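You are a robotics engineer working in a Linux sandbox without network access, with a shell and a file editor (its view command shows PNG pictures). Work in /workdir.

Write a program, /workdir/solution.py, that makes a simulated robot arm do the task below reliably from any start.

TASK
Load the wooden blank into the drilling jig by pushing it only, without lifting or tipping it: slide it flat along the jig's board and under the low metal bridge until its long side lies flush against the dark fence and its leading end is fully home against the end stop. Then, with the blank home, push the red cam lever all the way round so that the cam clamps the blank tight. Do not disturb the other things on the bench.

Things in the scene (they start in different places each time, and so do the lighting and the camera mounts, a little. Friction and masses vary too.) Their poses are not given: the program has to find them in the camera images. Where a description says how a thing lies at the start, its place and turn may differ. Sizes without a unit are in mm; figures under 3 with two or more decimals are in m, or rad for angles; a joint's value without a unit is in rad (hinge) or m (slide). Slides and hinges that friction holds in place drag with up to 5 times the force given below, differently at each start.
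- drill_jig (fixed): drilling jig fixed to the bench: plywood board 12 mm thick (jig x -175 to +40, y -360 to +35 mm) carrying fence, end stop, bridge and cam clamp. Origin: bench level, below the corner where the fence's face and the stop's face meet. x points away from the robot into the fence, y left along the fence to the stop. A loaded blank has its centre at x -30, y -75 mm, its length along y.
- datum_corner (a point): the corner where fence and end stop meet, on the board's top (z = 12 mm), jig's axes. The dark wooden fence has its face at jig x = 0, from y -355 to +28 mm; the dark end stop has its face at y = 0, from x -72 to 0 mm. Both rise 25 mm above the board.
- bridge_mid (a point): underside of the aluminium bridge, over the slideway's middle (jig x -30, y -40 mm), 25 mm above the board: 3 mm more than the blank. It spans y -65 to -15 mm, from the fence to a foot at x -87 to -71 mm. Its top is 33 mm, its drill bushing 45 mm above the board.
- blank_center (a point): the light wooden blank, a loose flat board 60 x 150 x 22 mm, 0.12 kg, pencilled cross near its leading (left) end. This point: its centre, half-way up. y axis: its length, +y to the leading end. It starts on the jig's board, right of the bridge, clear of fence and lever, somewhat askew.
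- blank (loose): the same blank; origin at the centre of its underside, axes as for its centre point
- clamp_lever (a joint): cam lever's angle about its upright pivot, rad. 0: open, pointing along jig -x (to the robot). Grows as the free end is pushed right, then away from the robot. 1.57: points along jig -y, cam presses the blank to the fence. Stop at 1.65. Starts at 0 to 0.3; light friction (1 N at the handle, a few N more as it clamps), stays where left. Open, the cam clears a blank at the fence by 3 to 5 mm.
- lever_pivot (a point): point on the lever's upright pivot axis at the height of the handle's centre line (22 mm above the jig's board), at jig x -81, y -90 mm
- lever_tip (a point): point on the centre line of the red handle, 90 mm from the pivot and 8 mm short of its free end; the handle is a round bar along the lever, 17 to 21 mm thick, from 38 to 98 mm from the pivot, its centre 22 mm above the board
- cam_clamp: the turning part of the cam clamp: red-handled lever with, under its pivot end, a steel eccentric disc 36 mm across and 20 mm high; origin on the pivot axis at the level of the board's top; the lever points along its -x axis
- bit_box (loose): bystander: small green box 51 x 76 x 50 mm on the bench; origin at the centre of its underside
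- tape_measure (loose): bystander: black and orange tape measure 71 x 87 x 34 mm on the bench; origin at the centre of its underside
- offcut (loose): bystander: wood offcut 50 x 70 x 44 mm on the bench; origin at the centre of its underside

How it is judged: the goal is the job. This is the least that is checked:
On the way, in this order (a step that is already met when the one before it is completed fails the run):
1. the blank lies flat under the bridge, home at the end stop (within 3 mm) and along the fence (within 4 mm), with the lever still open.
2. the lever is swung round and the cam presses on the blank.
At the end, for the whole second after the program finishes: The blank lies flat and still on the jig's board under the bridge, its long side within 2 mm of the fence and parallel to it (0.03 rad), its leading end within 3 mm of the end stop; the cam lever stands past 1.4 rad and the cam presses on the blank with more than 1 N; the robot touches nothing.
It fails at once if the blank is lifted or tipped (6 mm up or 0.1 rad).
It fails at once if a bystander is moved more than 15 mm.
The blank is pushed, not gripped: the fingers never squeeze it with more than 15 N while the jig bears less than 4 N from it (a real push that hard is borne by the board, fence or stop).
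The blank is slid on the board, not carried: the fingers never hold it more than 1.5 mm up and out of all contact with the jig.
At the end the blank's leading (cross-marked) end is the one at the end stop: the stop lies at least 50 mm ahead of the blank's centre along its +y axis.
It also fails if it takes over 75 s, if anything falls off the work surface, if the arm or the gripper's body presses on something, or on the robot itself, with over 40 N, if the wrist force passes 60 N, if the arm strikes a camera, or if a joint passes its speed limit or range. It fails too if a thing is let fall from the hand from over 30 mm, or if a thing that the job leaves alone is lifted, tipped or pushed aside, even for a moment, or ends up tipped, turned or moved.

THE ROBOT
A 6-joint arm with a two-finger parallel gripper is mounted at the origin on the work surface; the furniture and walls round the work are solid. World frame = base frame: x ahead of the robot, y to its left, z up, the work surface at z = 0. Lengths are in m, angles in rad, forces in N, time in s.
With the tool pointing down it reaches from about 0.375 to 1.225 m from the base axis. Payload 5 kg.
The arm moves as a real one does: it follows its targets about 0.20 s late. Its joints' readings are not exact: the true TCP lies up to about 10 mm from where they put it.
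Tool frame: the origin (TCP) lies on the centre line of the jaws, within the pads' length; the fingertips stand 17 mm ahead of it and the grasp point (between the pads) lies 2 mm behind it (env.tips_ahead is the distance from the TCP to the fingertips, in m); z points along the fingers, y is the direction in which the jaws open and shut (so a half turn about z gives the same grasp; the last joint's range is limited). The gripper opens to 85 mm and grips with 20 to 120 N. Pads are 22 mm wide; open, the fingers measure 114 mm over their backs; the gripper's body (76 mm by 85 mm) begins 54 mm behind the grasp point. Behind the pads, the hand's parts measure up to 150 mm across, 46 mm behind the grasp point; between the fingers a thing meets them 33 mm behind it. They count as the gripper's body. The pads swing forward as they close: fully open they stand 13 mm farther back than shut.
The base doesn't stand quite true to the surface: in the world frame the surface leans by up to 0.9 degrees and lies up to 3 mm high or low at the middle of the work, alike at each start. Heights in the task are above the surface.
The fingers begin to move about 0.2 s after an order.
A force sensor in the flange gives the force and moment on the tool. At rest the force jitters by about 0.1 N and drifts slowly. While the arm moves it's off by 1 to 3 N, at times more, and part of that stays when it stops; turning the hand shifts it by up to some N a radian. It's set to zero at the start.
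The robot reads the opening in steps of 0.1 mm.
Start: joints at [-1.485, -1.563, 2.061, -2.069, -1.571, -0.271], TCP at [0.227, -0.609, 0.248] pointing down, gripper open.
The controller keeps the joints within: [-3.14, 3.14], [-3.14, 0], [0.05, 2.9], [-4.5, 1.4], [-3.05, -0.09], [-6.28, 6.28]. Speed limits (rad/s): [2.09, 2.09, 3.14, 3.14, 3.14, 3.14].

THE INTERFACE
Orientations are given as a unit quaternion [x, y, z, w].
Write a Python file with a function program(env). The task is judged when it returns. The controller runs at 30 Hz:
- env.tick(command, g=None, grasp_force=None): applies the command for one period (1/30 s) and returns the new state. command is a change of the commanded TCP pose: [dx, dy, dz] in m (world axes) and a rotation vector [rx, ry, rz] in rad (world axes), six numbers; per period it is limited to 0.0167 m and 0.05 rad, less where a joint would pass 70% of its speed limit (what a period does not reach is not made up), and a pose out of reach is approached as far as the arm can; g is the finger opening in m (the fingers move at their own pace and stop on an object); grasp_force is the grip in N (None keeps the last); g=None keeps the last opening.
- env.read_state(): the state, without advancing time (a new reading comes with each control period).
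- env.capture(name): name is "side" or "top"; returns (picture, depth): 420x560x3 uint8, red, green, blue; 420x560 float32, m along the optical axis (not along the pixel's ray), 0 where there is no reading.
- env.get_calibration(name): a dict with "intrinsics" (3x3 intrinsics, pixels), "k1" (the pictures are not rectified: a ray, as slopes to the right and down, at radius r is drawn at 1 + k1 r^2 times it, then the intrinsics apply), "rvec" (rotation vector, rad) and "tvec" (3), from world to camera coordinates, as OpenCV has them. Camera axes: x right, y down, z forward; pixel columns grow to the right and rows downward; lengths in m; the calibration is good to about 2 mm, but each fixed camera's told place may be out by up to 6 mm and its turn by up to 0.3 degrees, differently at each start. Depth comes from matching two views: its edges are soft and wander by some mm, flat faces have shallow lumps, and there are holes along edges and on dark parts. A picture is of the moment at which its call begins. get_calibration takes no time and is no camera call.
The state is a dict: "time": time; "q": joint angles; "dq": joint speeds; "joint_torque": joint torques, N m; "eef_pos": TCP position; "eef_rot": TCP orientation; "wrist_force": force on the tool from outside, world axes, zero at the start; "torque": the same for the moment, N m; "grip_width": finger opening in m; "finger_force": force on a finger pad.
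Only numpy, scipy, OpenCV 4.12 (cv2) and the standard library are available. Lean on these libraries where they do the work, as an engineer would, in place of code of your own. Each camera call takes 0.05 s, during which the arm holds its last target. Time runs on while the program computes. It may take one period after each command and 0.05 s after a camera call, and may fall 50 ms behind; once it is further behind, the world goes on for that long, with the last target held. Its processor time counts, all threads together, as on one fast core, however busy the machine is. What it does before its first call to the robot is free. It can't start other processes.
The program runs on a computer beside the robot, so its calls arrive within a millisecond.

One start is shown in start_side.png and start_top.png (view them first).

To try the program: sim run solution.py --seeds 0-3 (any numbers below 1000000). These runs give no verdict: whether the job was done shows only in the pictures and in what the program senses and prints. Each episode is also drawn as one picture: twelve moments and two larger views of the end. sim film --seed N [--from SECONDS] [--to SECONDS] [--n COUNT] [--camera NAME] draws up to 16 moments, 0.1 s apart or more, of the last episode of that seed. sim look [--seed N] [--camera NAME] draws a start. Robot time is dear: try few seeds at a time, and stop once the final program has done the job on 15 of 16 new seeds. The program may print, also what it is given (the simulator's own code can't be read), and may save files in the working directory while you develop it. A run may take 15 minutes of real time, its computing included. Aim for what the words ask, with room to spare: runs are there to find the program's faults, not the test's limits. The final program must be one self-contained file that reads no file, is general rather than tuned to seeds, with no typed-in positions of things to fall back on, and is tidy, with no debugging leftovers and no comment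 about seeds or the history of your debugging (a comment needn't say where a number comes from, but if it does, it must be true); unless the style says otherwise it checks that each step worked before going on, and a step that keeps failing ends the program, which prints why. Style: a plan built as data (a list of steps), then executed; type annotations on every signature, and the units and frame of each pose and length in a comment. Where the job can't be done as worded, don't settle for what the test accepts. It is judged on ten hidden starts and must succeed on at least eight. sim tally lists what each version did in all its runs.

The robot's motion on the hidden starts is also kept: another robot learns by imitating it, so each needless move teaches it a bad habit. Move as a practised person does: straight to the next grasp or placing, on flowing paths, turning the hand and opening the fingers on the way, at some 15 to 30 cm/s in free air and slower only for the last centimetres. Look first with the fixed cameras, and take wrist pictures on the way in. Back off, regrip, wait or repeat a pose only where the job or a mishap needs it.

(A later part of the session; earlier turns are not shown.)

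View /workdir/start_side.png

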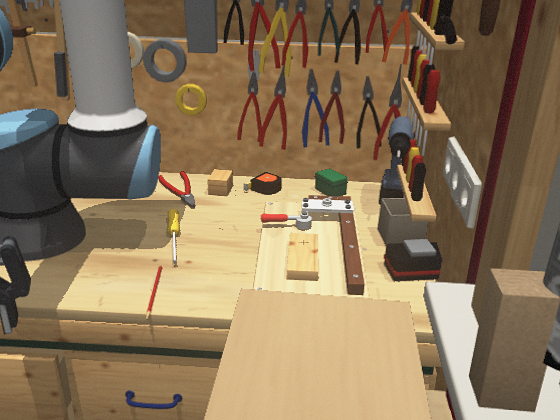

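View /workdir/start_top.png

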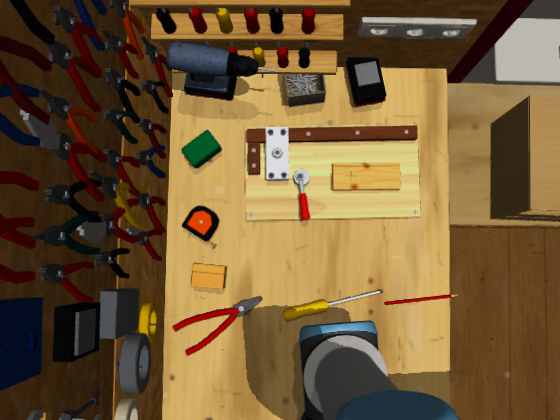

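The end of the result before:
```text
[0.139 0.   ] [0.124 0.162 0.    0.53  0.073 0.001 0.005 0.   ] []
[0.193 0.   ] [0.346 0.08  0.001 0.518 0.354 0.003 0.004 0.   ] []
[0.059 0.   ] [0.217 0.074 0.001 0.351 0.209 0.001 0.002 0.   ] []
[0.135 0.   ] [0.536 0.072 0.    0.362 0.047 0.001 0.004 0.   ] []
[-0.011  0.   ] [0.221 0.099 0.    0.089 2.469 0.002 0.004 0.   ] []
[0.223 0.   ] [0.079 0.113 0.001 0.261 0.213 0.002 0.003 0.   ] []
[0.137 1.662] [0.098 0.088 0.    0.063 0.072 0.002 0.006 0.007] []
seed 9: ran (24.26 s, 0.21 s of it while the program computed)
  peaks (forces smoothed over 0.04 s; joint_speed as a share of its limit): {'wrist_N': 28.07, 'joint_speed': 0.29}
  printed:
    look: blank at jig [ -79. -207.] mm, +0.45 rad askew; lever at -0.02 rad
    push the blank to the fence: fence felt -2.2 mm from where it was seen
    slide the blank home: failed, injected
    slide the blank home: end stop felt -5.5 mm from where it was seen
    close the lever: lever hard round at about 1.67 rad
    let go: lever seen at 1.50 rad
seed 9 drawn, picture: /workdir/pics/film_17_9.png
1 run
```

```bash
cd /workdir; sim run solution.py --seeds 100-107
```

```text
seed 100: ran (17.77 s, 0.13 s of it while the program computed)
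  peaks (forces smoothed over 0.04 s; joint_speed as a share of its limit): {'wrist_N': 27.95, 'joint_speed': 0.3}
  printed:
    look: blank at jig [ -69. -230.] mm, +0.44 rad askew; lever at 0.18 rad
    push the blank to the fence: fence felt +4.9 mm from where it was seen
    slide the blank home: end stop felt +5.9 mm from where it was seen
    close the lever: lever hard round at about 1.68 rad
    let go: lever seen at 1.55 rad
seed 101: ran (16.78 s, 0.12 s of it while the program computed)
  peaks (forces smoothed over 0.04 s; joint_speed as a share of its limit): {'wrist_N': 26.54, 'joint_speed': 0.26}
  printed:
    look: blank at jig [ -95. -208.] mm, +0.11 rad askew; lever at 0.26 rad
    push the blank to the fence: fence felt +2.9 mm from where it was seen
    slide the blank home: end stop felt -5.2 mm from where it was seen
    close the lever: lever hard round at about 1.68 rad
    let go: lever seen at 1.58 rad
seed 102: ran (16.29 s, 0.12 s of it while the program computed)
  peaks (forces smoothed over 0.04 s; joint_speed as a share of its limit): {'wrist_N': 27.84, 'joint_speed': 0.26}
  printed:
    look: blank at jig [ -80. -240.] mm, +0.24 rad askew; lever at 0.28 rad
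    push the blank to the fence: fence felt -4.3 mm from where it was seen
    slide the blank home: end stop felt -8.0 mm from where it was seen
    close the lever: lever hard round at about 1.68 rad
    let go: lever seen at 1.61 rad
seed 103: ran (15.96 s, 0.12 s of it while the program computed)
  peaks (forces smoothed over 0.04 s; joint_speed as a share of its limit): {'wrist_N': 25.97, 'joint_speed': 0.23}
  printed:
    look: blank at jig [ -75. -266.] mm, +0.30 rad askew; lever at 0.20 rad
    push the blank to the fence: fence felt -2.5 mm from where it was seen
    slide the blank home: end stop felt -16.1 mm from where it was seen
    close the lever: lever hard round at about 1.68 rad
    let go: lever seen at 1.49 rad
seed 104: ran (17.63 s, 0.1 s of it while the program computed)
  peaks (forces smoothed over 0.04 s; joint_speed as a share of its limit): {'wrist_N': 25.68, 'joint_speed': 0.28}
  printed:
    look: blank at jig [ -93. -219.] mm, +0.14 rad askew; lever at 0.15 rad
    push the blank to the fence: fence felt +10.0 mm from where it was seen
    slide the blank home: end stop felt -3.7 mm from where it was seen
    close the lever: lever hard round at about 1.68 rad
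    let go: lever seen at 1.55 rad
seed 105: ran (16.67 s, 0.1 s of it while the program computed)
  peaks (forces smoothed over 0.04 s; joint_speed as a share of its limit): {'wrist_N': 25.85, 'joint_speed': 0.25}
  printed:
    look: blank at jig [ -92. -257.] mm, +0.22 rad askew; lever at 0.15 rad
    push the blank to the fence: fence felt -1.5 mm from where it was seen
    slide the blank home: end stop felt -12.1 mm from where it was seen
    close the lever: lever hard round at about 1.68 rad
    let go: lever seen at 1.64 rad
seed 106: ran (17.53 s, 0.1 s of it while the program computed)
  peaks (forces smoothed over 0.04 s; joint_speed as a share of its limit): {'wrist_N': 28.54, 'joint_speed': 0.23}
  printed:
    look: blank at jig [ -69. -263.] mm, +0.00 rad askew; lever at 0.08 rad
    push the blank to the fence: fence felt +5.1 mm from where it was seen
    slide the blank home: end stop felt -0.9 mm from where it was seen
    close the lever: lever hard round at about 1.68 rad
    let go: lever seen at 1.60 rad
seed 107: ran (17.77 s, 0.1 s of it while the program computed)
  peaks (forces smoothed over 0.04 s; joint_speed as a share of its limit): {'wrist_N': 28.44, 'joint_speed': 0.3}
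  printed:
    look: blank at jig [ -87. -266.] mm, +0.49 rad askew; lever at 0.02 rad
    push the blank to the fence: fence felt +1.9 mm from where it was seen
    slide the blank home: end stop felt +1.0 mm from where it was seen
    close the lever: lever hard round at about 1.69 rad
    let go: lever seen at 1.54 rad
seed 100 drawn, picture: /workdir/pics/film_25_100.png
seed 101 drawn, picture: /workdir/pics/film_25_101.png
seed 102 drawn, picture: /workdir/pics/film_25_102.png
seed 103 drawn, picture: /workdir/pics/film_25_103.png
seed 104 drawn, picture: /workdir/pics/film_25_104.png
seed 105 drawn, picture: /workdir/pics/film_25_105.png
seed 106 drawn, picture: /workdir/pics/film_25_106.png
seed 107 drawn, picture: /workdir/pics/film_25_107.png
8 run
```

```bash
cd /workdir; cat > mont.py <<'E'
import cv2,glob,sys,numpy as np
T=[]
for s in range(int(sys.argv[1]),int(sys.argv[1])+8):
    im=cv2.imread(sorted(glob.glob(f'pics/film_*_{s}.png'))[-1])
    t=cv2.resize(np.hstack([im[790:990,170:430],im[830:1030,800:1060]]),None,fx=1.7,fy=1.7,interpolation=cv2.INTER_CUBIC);cv2.putText(t,str(s),(5,25),0,.8,(255,255,255),2);T.append(t)
cv2.imwrite('pics/m.png',np.vstack([np.hstack(T[i:i+2]) for i in range(0,8,2)]))
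E
python mont.py 100; sim film --seed 107 --from 2.8 --to 11 --n 16 --camera side
```

View /workdir/pics/m.png

View /workdir/pics/part_2_107.png

```text
picture: /workdir/pics/part_2_107.png
```

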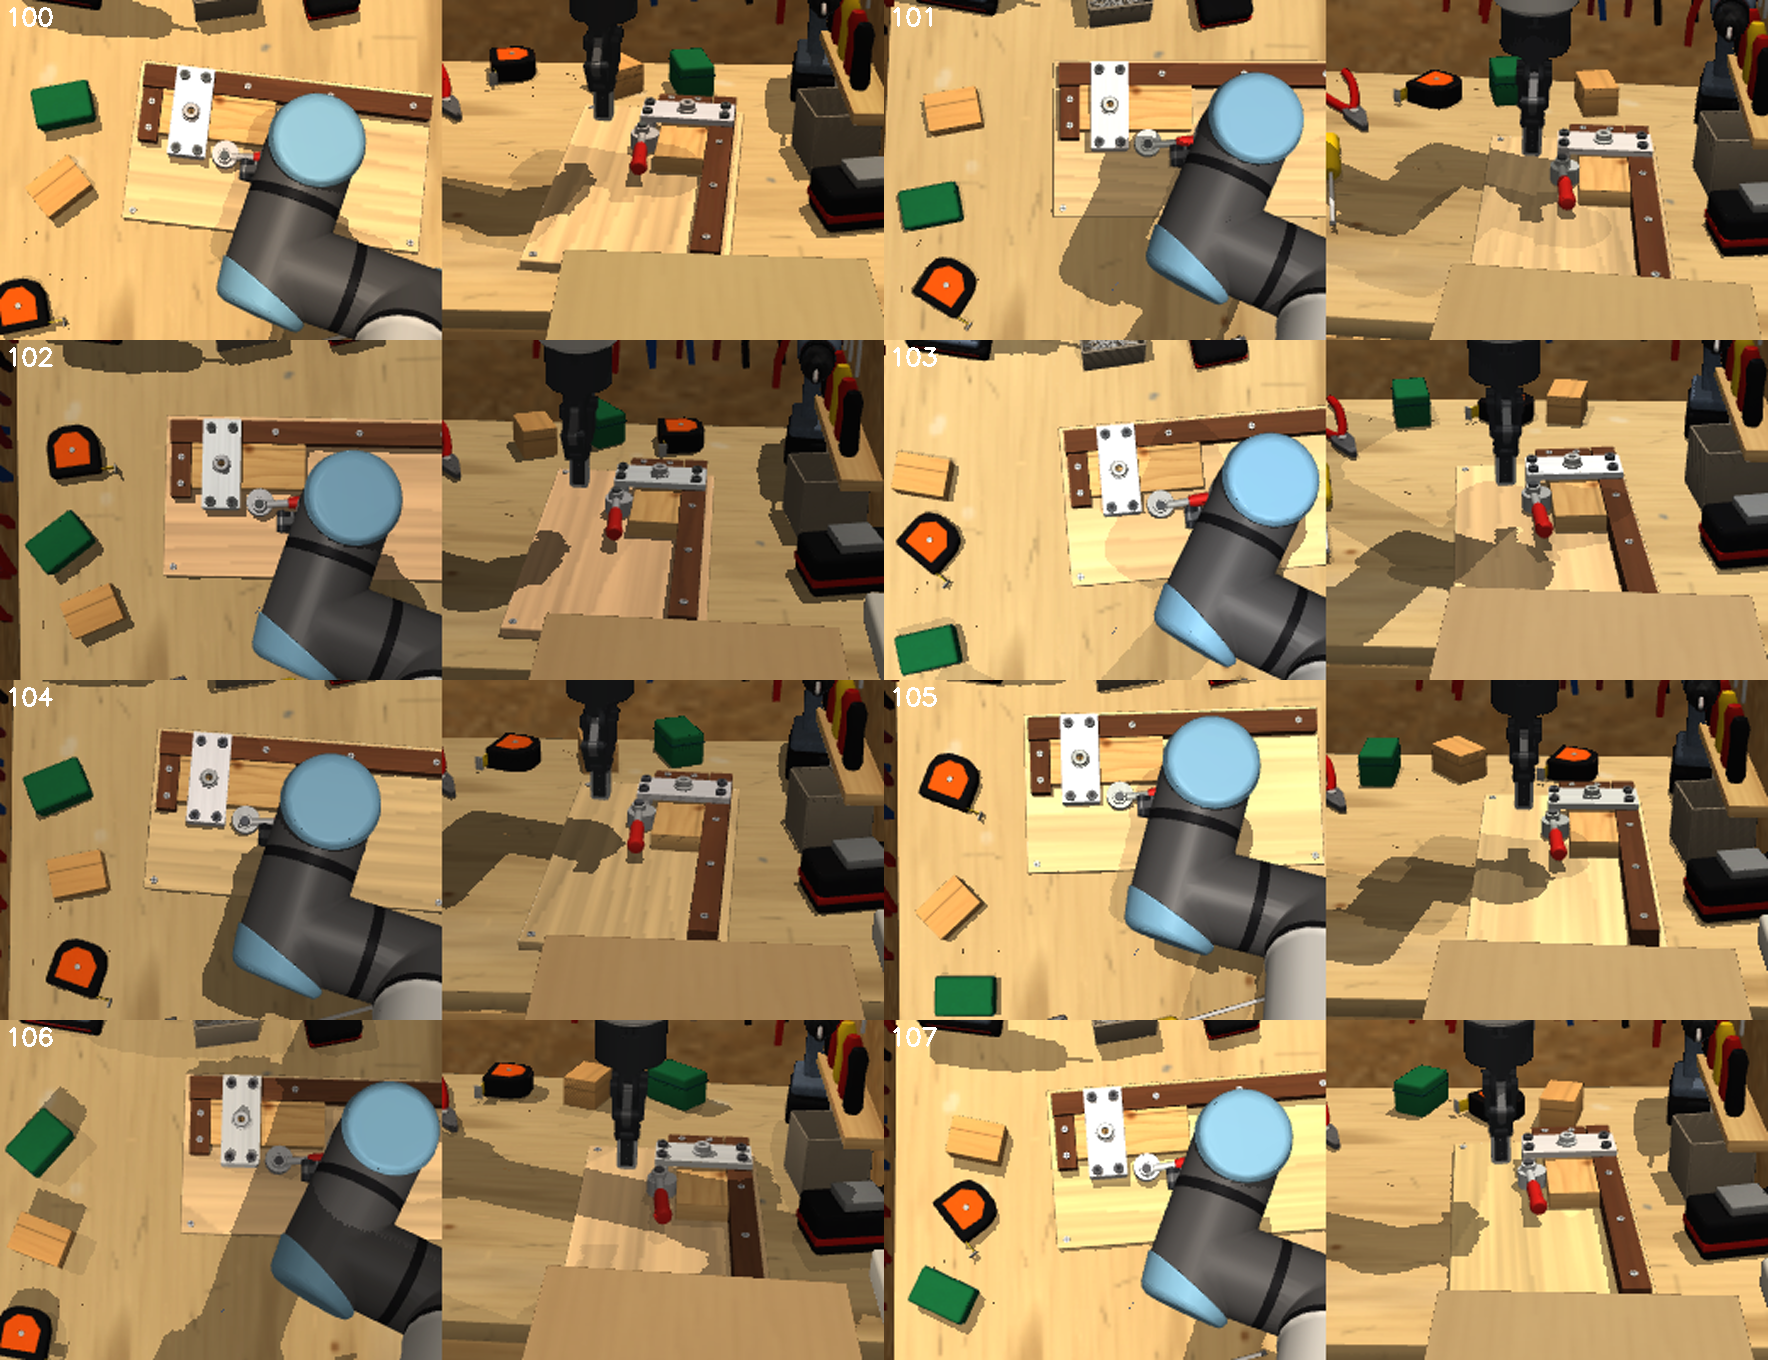

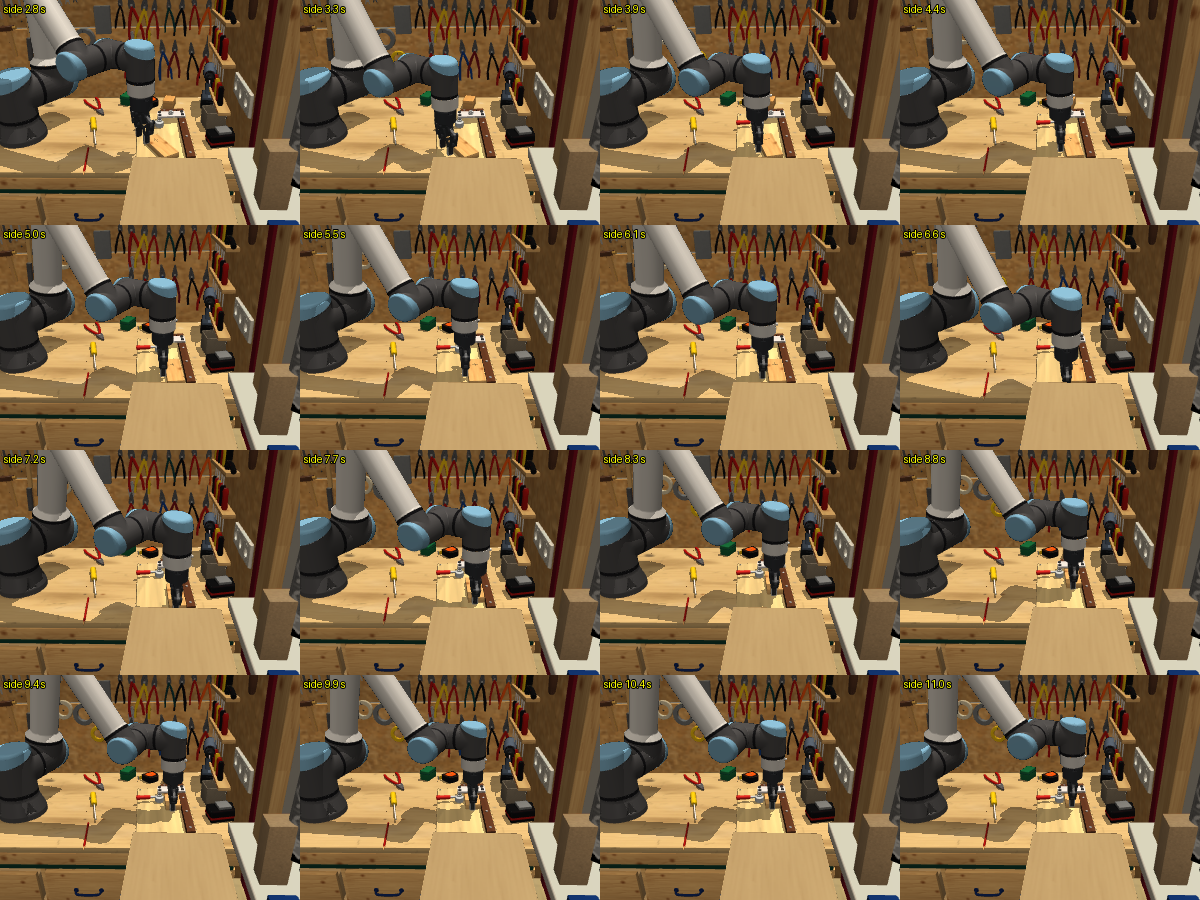

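```bash
cd /workdir; sim run solution.py --seeds 108-115 | grep -v drawn; python mont.py 108; sim tally
```

View /workdir/pics/m.png

```text
seed 108: ran (17.66 s, 0.12 s of it while the program computed)
  peaks (forces smoothed over 0.04 s; joint_speed as a share of its limit): {'wrist_N': 30.01, 'joint_speed': 0.25}
  printed:
    look: blank at jig [ -98. -267.] mm, +0.44 rad askew; lever at 0.12 rad
    push the blank to the fence: fence felt +1.3 mm from where it was seen
    slide the blank home: end stop felt +0.5 mm from where it was seen
    close the lever: lever hard round at about 1.68 rad
    let go: lever seen at 1.70 rad
seed 109: ran (18.46 s, 0.12 s of it while the program computed)
  peaks (forces smoothed over 0.04 s; joint_speed as a share of its limit): {'wrist_N': 27.11, 'joint_speed': 0.27}
  printed:
    look: blank at jig [ -84. -258.] mm, +0.20 rad askew; lever at 0.13 rad
    push the blank to the fence: fence felt +6.5 mm from where it was seen
    slide the blank home: end stop felt +6.3 mm from where it was seen
    close the lever: lever hard round at about 1.68 rad
    let go: lever seen at 1.62 rad
seed 110: ran (17.82 s, 0.12 s of it while the program computed)
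  peaks (forces smoothed over 0.04 s; joint_speed as a share of its limit): {'wrist_N': 26.26, 'joint_speed': 0.27}
  printed:
    look: blank at jig [ -97. -211.] mm, +0.32 rad askew; lever at 0.01 rad
    push the blank to the fence: fence felt +13.4 mm from where it was seen
    slide the blank home: end stop felt -3.0 mm from where it was seen
    close the lever: lever hard round at about 1.67 rad
    let go: lever seen at 1.56 rad
seed 111: ran (17.37 s, 0.13 s of it while the program computed)
  peaks (forces smoothed over 0.04 s; joint_speed as a share of its limit): {'wrist_N': 26.9, 'joint_speed': 0.31}
  printed:
    look: blank at jig [ -78. -264.] mm, +0.48 rad askew; lever at 0.06 rad
    push the blank to the fence: fence felt +1.1 mm from where it was seen
    slide the blank home: end stop felt +1.0 mm from where it was seen
    close the lever: lever hard round at about 1.68 rad
    let go: lever seen at 1.64 rad
seed 112: ran (17.02 s, 0.12 s of it while the program computed)
  peaks (forces smoothed over 0.04 s; joint_speed as a share of its limit): {'wrist_N': 28.3, 'joint_speed': 0.29}
  printed:
    look: blank at jig [-104. -238.] mm, +0.05 rad askew; lever at 0.07 rad
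    push the blank to the fence: fence felt +1.8 mm from where it was seen
    slide the blank home: end stop felt -9.9 mm from where it was seen
    close the lever: lever hard round at about 1.68 rad
    let go: lever seen at 1.64 rad
seed 113: ran (16.22 s, 0.12 s of it while the program computed)
  peaks (forces smoothed over 0.04 s; joint_speed as a share of its limit): {'wrist_N': 28.45, 'joint_speed': 0.26}
  printed:
    look: blank at jig [ -88. -203.] mm, -0.00 rad askew; lever at -0.00 rad
    push the blank to the fence: fence felt -4.0 mm from where it was seen
    slide the blank home: end stop felt -7.0 mm from where it was seen
    close the lever: lever hard round at about 1.67 rad
    let go: lever seen at 1.54 rad
seed 114: ran (17.67 s, 0.1 s of it while the program computed)
  peaks (forces smoothed over 0.04 s; joint_speed as a share of its limit): {'wrist_N': 29.37, 'joint_speed': 0.24}
  printed:
    look: blank at jig [ -85. -225.] mm, +0.21 rad askew; lever at 0.23 rad
    push the blank to the fence: fence felt +11.0 mm from where it was seen
    slide the blank home: end stop felt +0.3 mm from where it was seen
    close the lever: lever hard round at about 1.68 rad
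    let go: lever seen at 1.64 rad
seed 115: ran (18.1 s, 0.1 s of it while the program computed)
  peaks (forces smoothed over 0.04 s; joint_speed as a share of its limit): {'wrist_N': 29.18, 'joint_speed': 0.26}
  printed:
    look: blank at jig [-107. -262.] mm, +0.14 rad askew; lever at 0.03 rad
    push the blank to the fence: fence felt +6.5 mm from where it was seen
    slide the blank home: end stop felt -1.7 mm from where it was seen
    close the lever: lever hard round at about 1.68 rad
    let go: lever seen at 1.68 rad
8 run
version 1, grab.py: 6 runs, on seeds 0-5; peak wrist force 0 N, highest fall 0 mm, largest shift of a thing to be left alone 0 mm
version 2, t1.py: 1 runs, on seeds 0; peak wrist force 57 N, highest fall 0 mm, largest shift of a thing to be left alone 0 mm
version 3, t2.py: 4 runs, on seeds 1-4; peak wrist force 42 N, highest fall 0 mm, largest shift of a thing to be left alone 0 mm
version 4, t3.py: 4 runs, on seeds 5-8; peak wrist force 29 N, highest fall 0 mm, largest shift of a thing to be left alone 0 mm
version 5, t4.py: 1 runs, on seeds 9; peak wrist force 62 N, highest fall 0 mm, largest shift of a thing to be left alone 0 mm
version 6, t5.py: 1 runs, on seeds 9; peak wrist force 28 N, highest fall 0 mm, largest shift of a thing to be left alone 0 mm
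version 7, solution.py as it stands: 16 runs, on seeds 100-115; peak wrist force 30 N, highest fall 0 mm, largest shift of a thing to be left alone 0 mm
```

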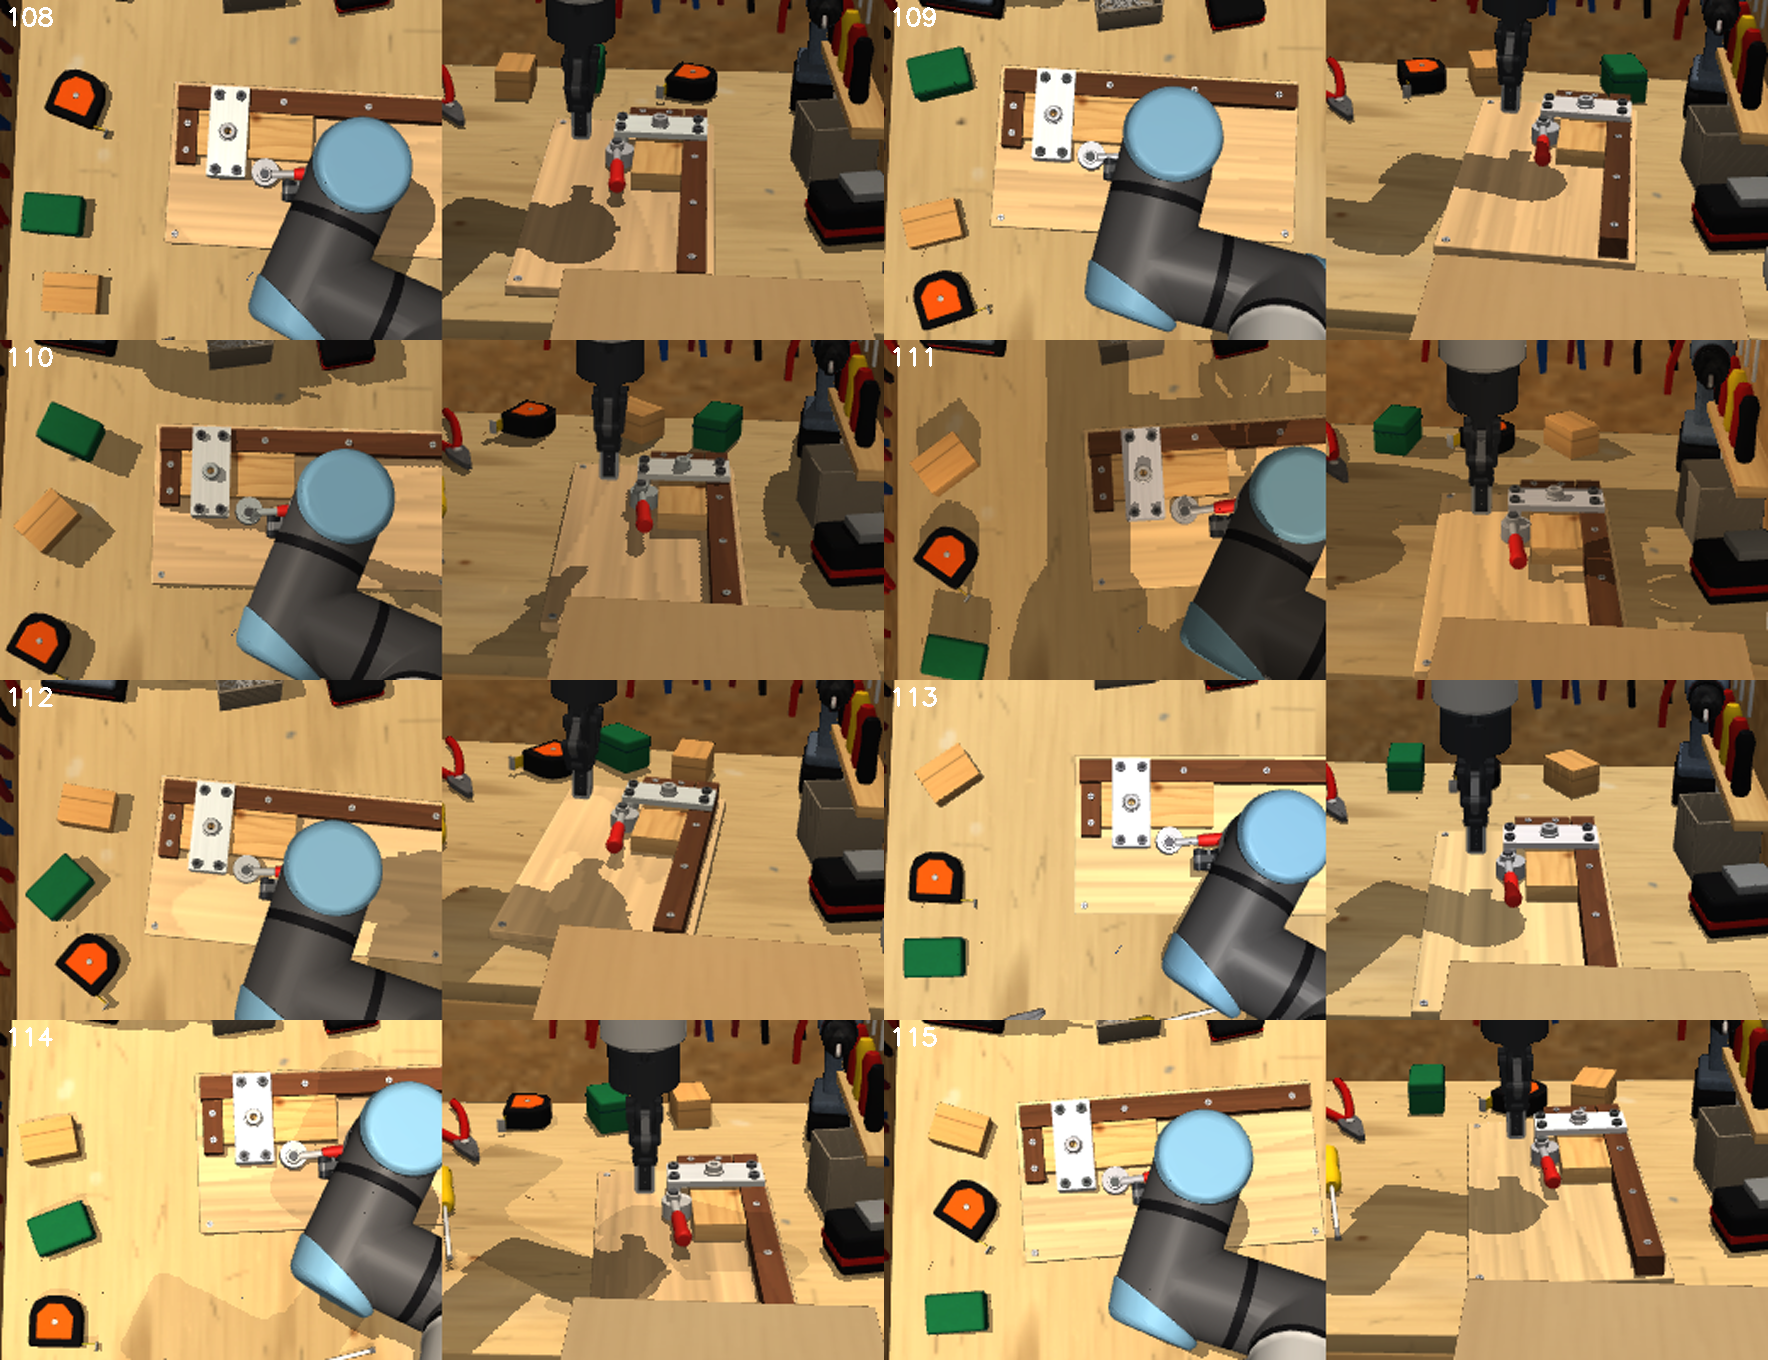

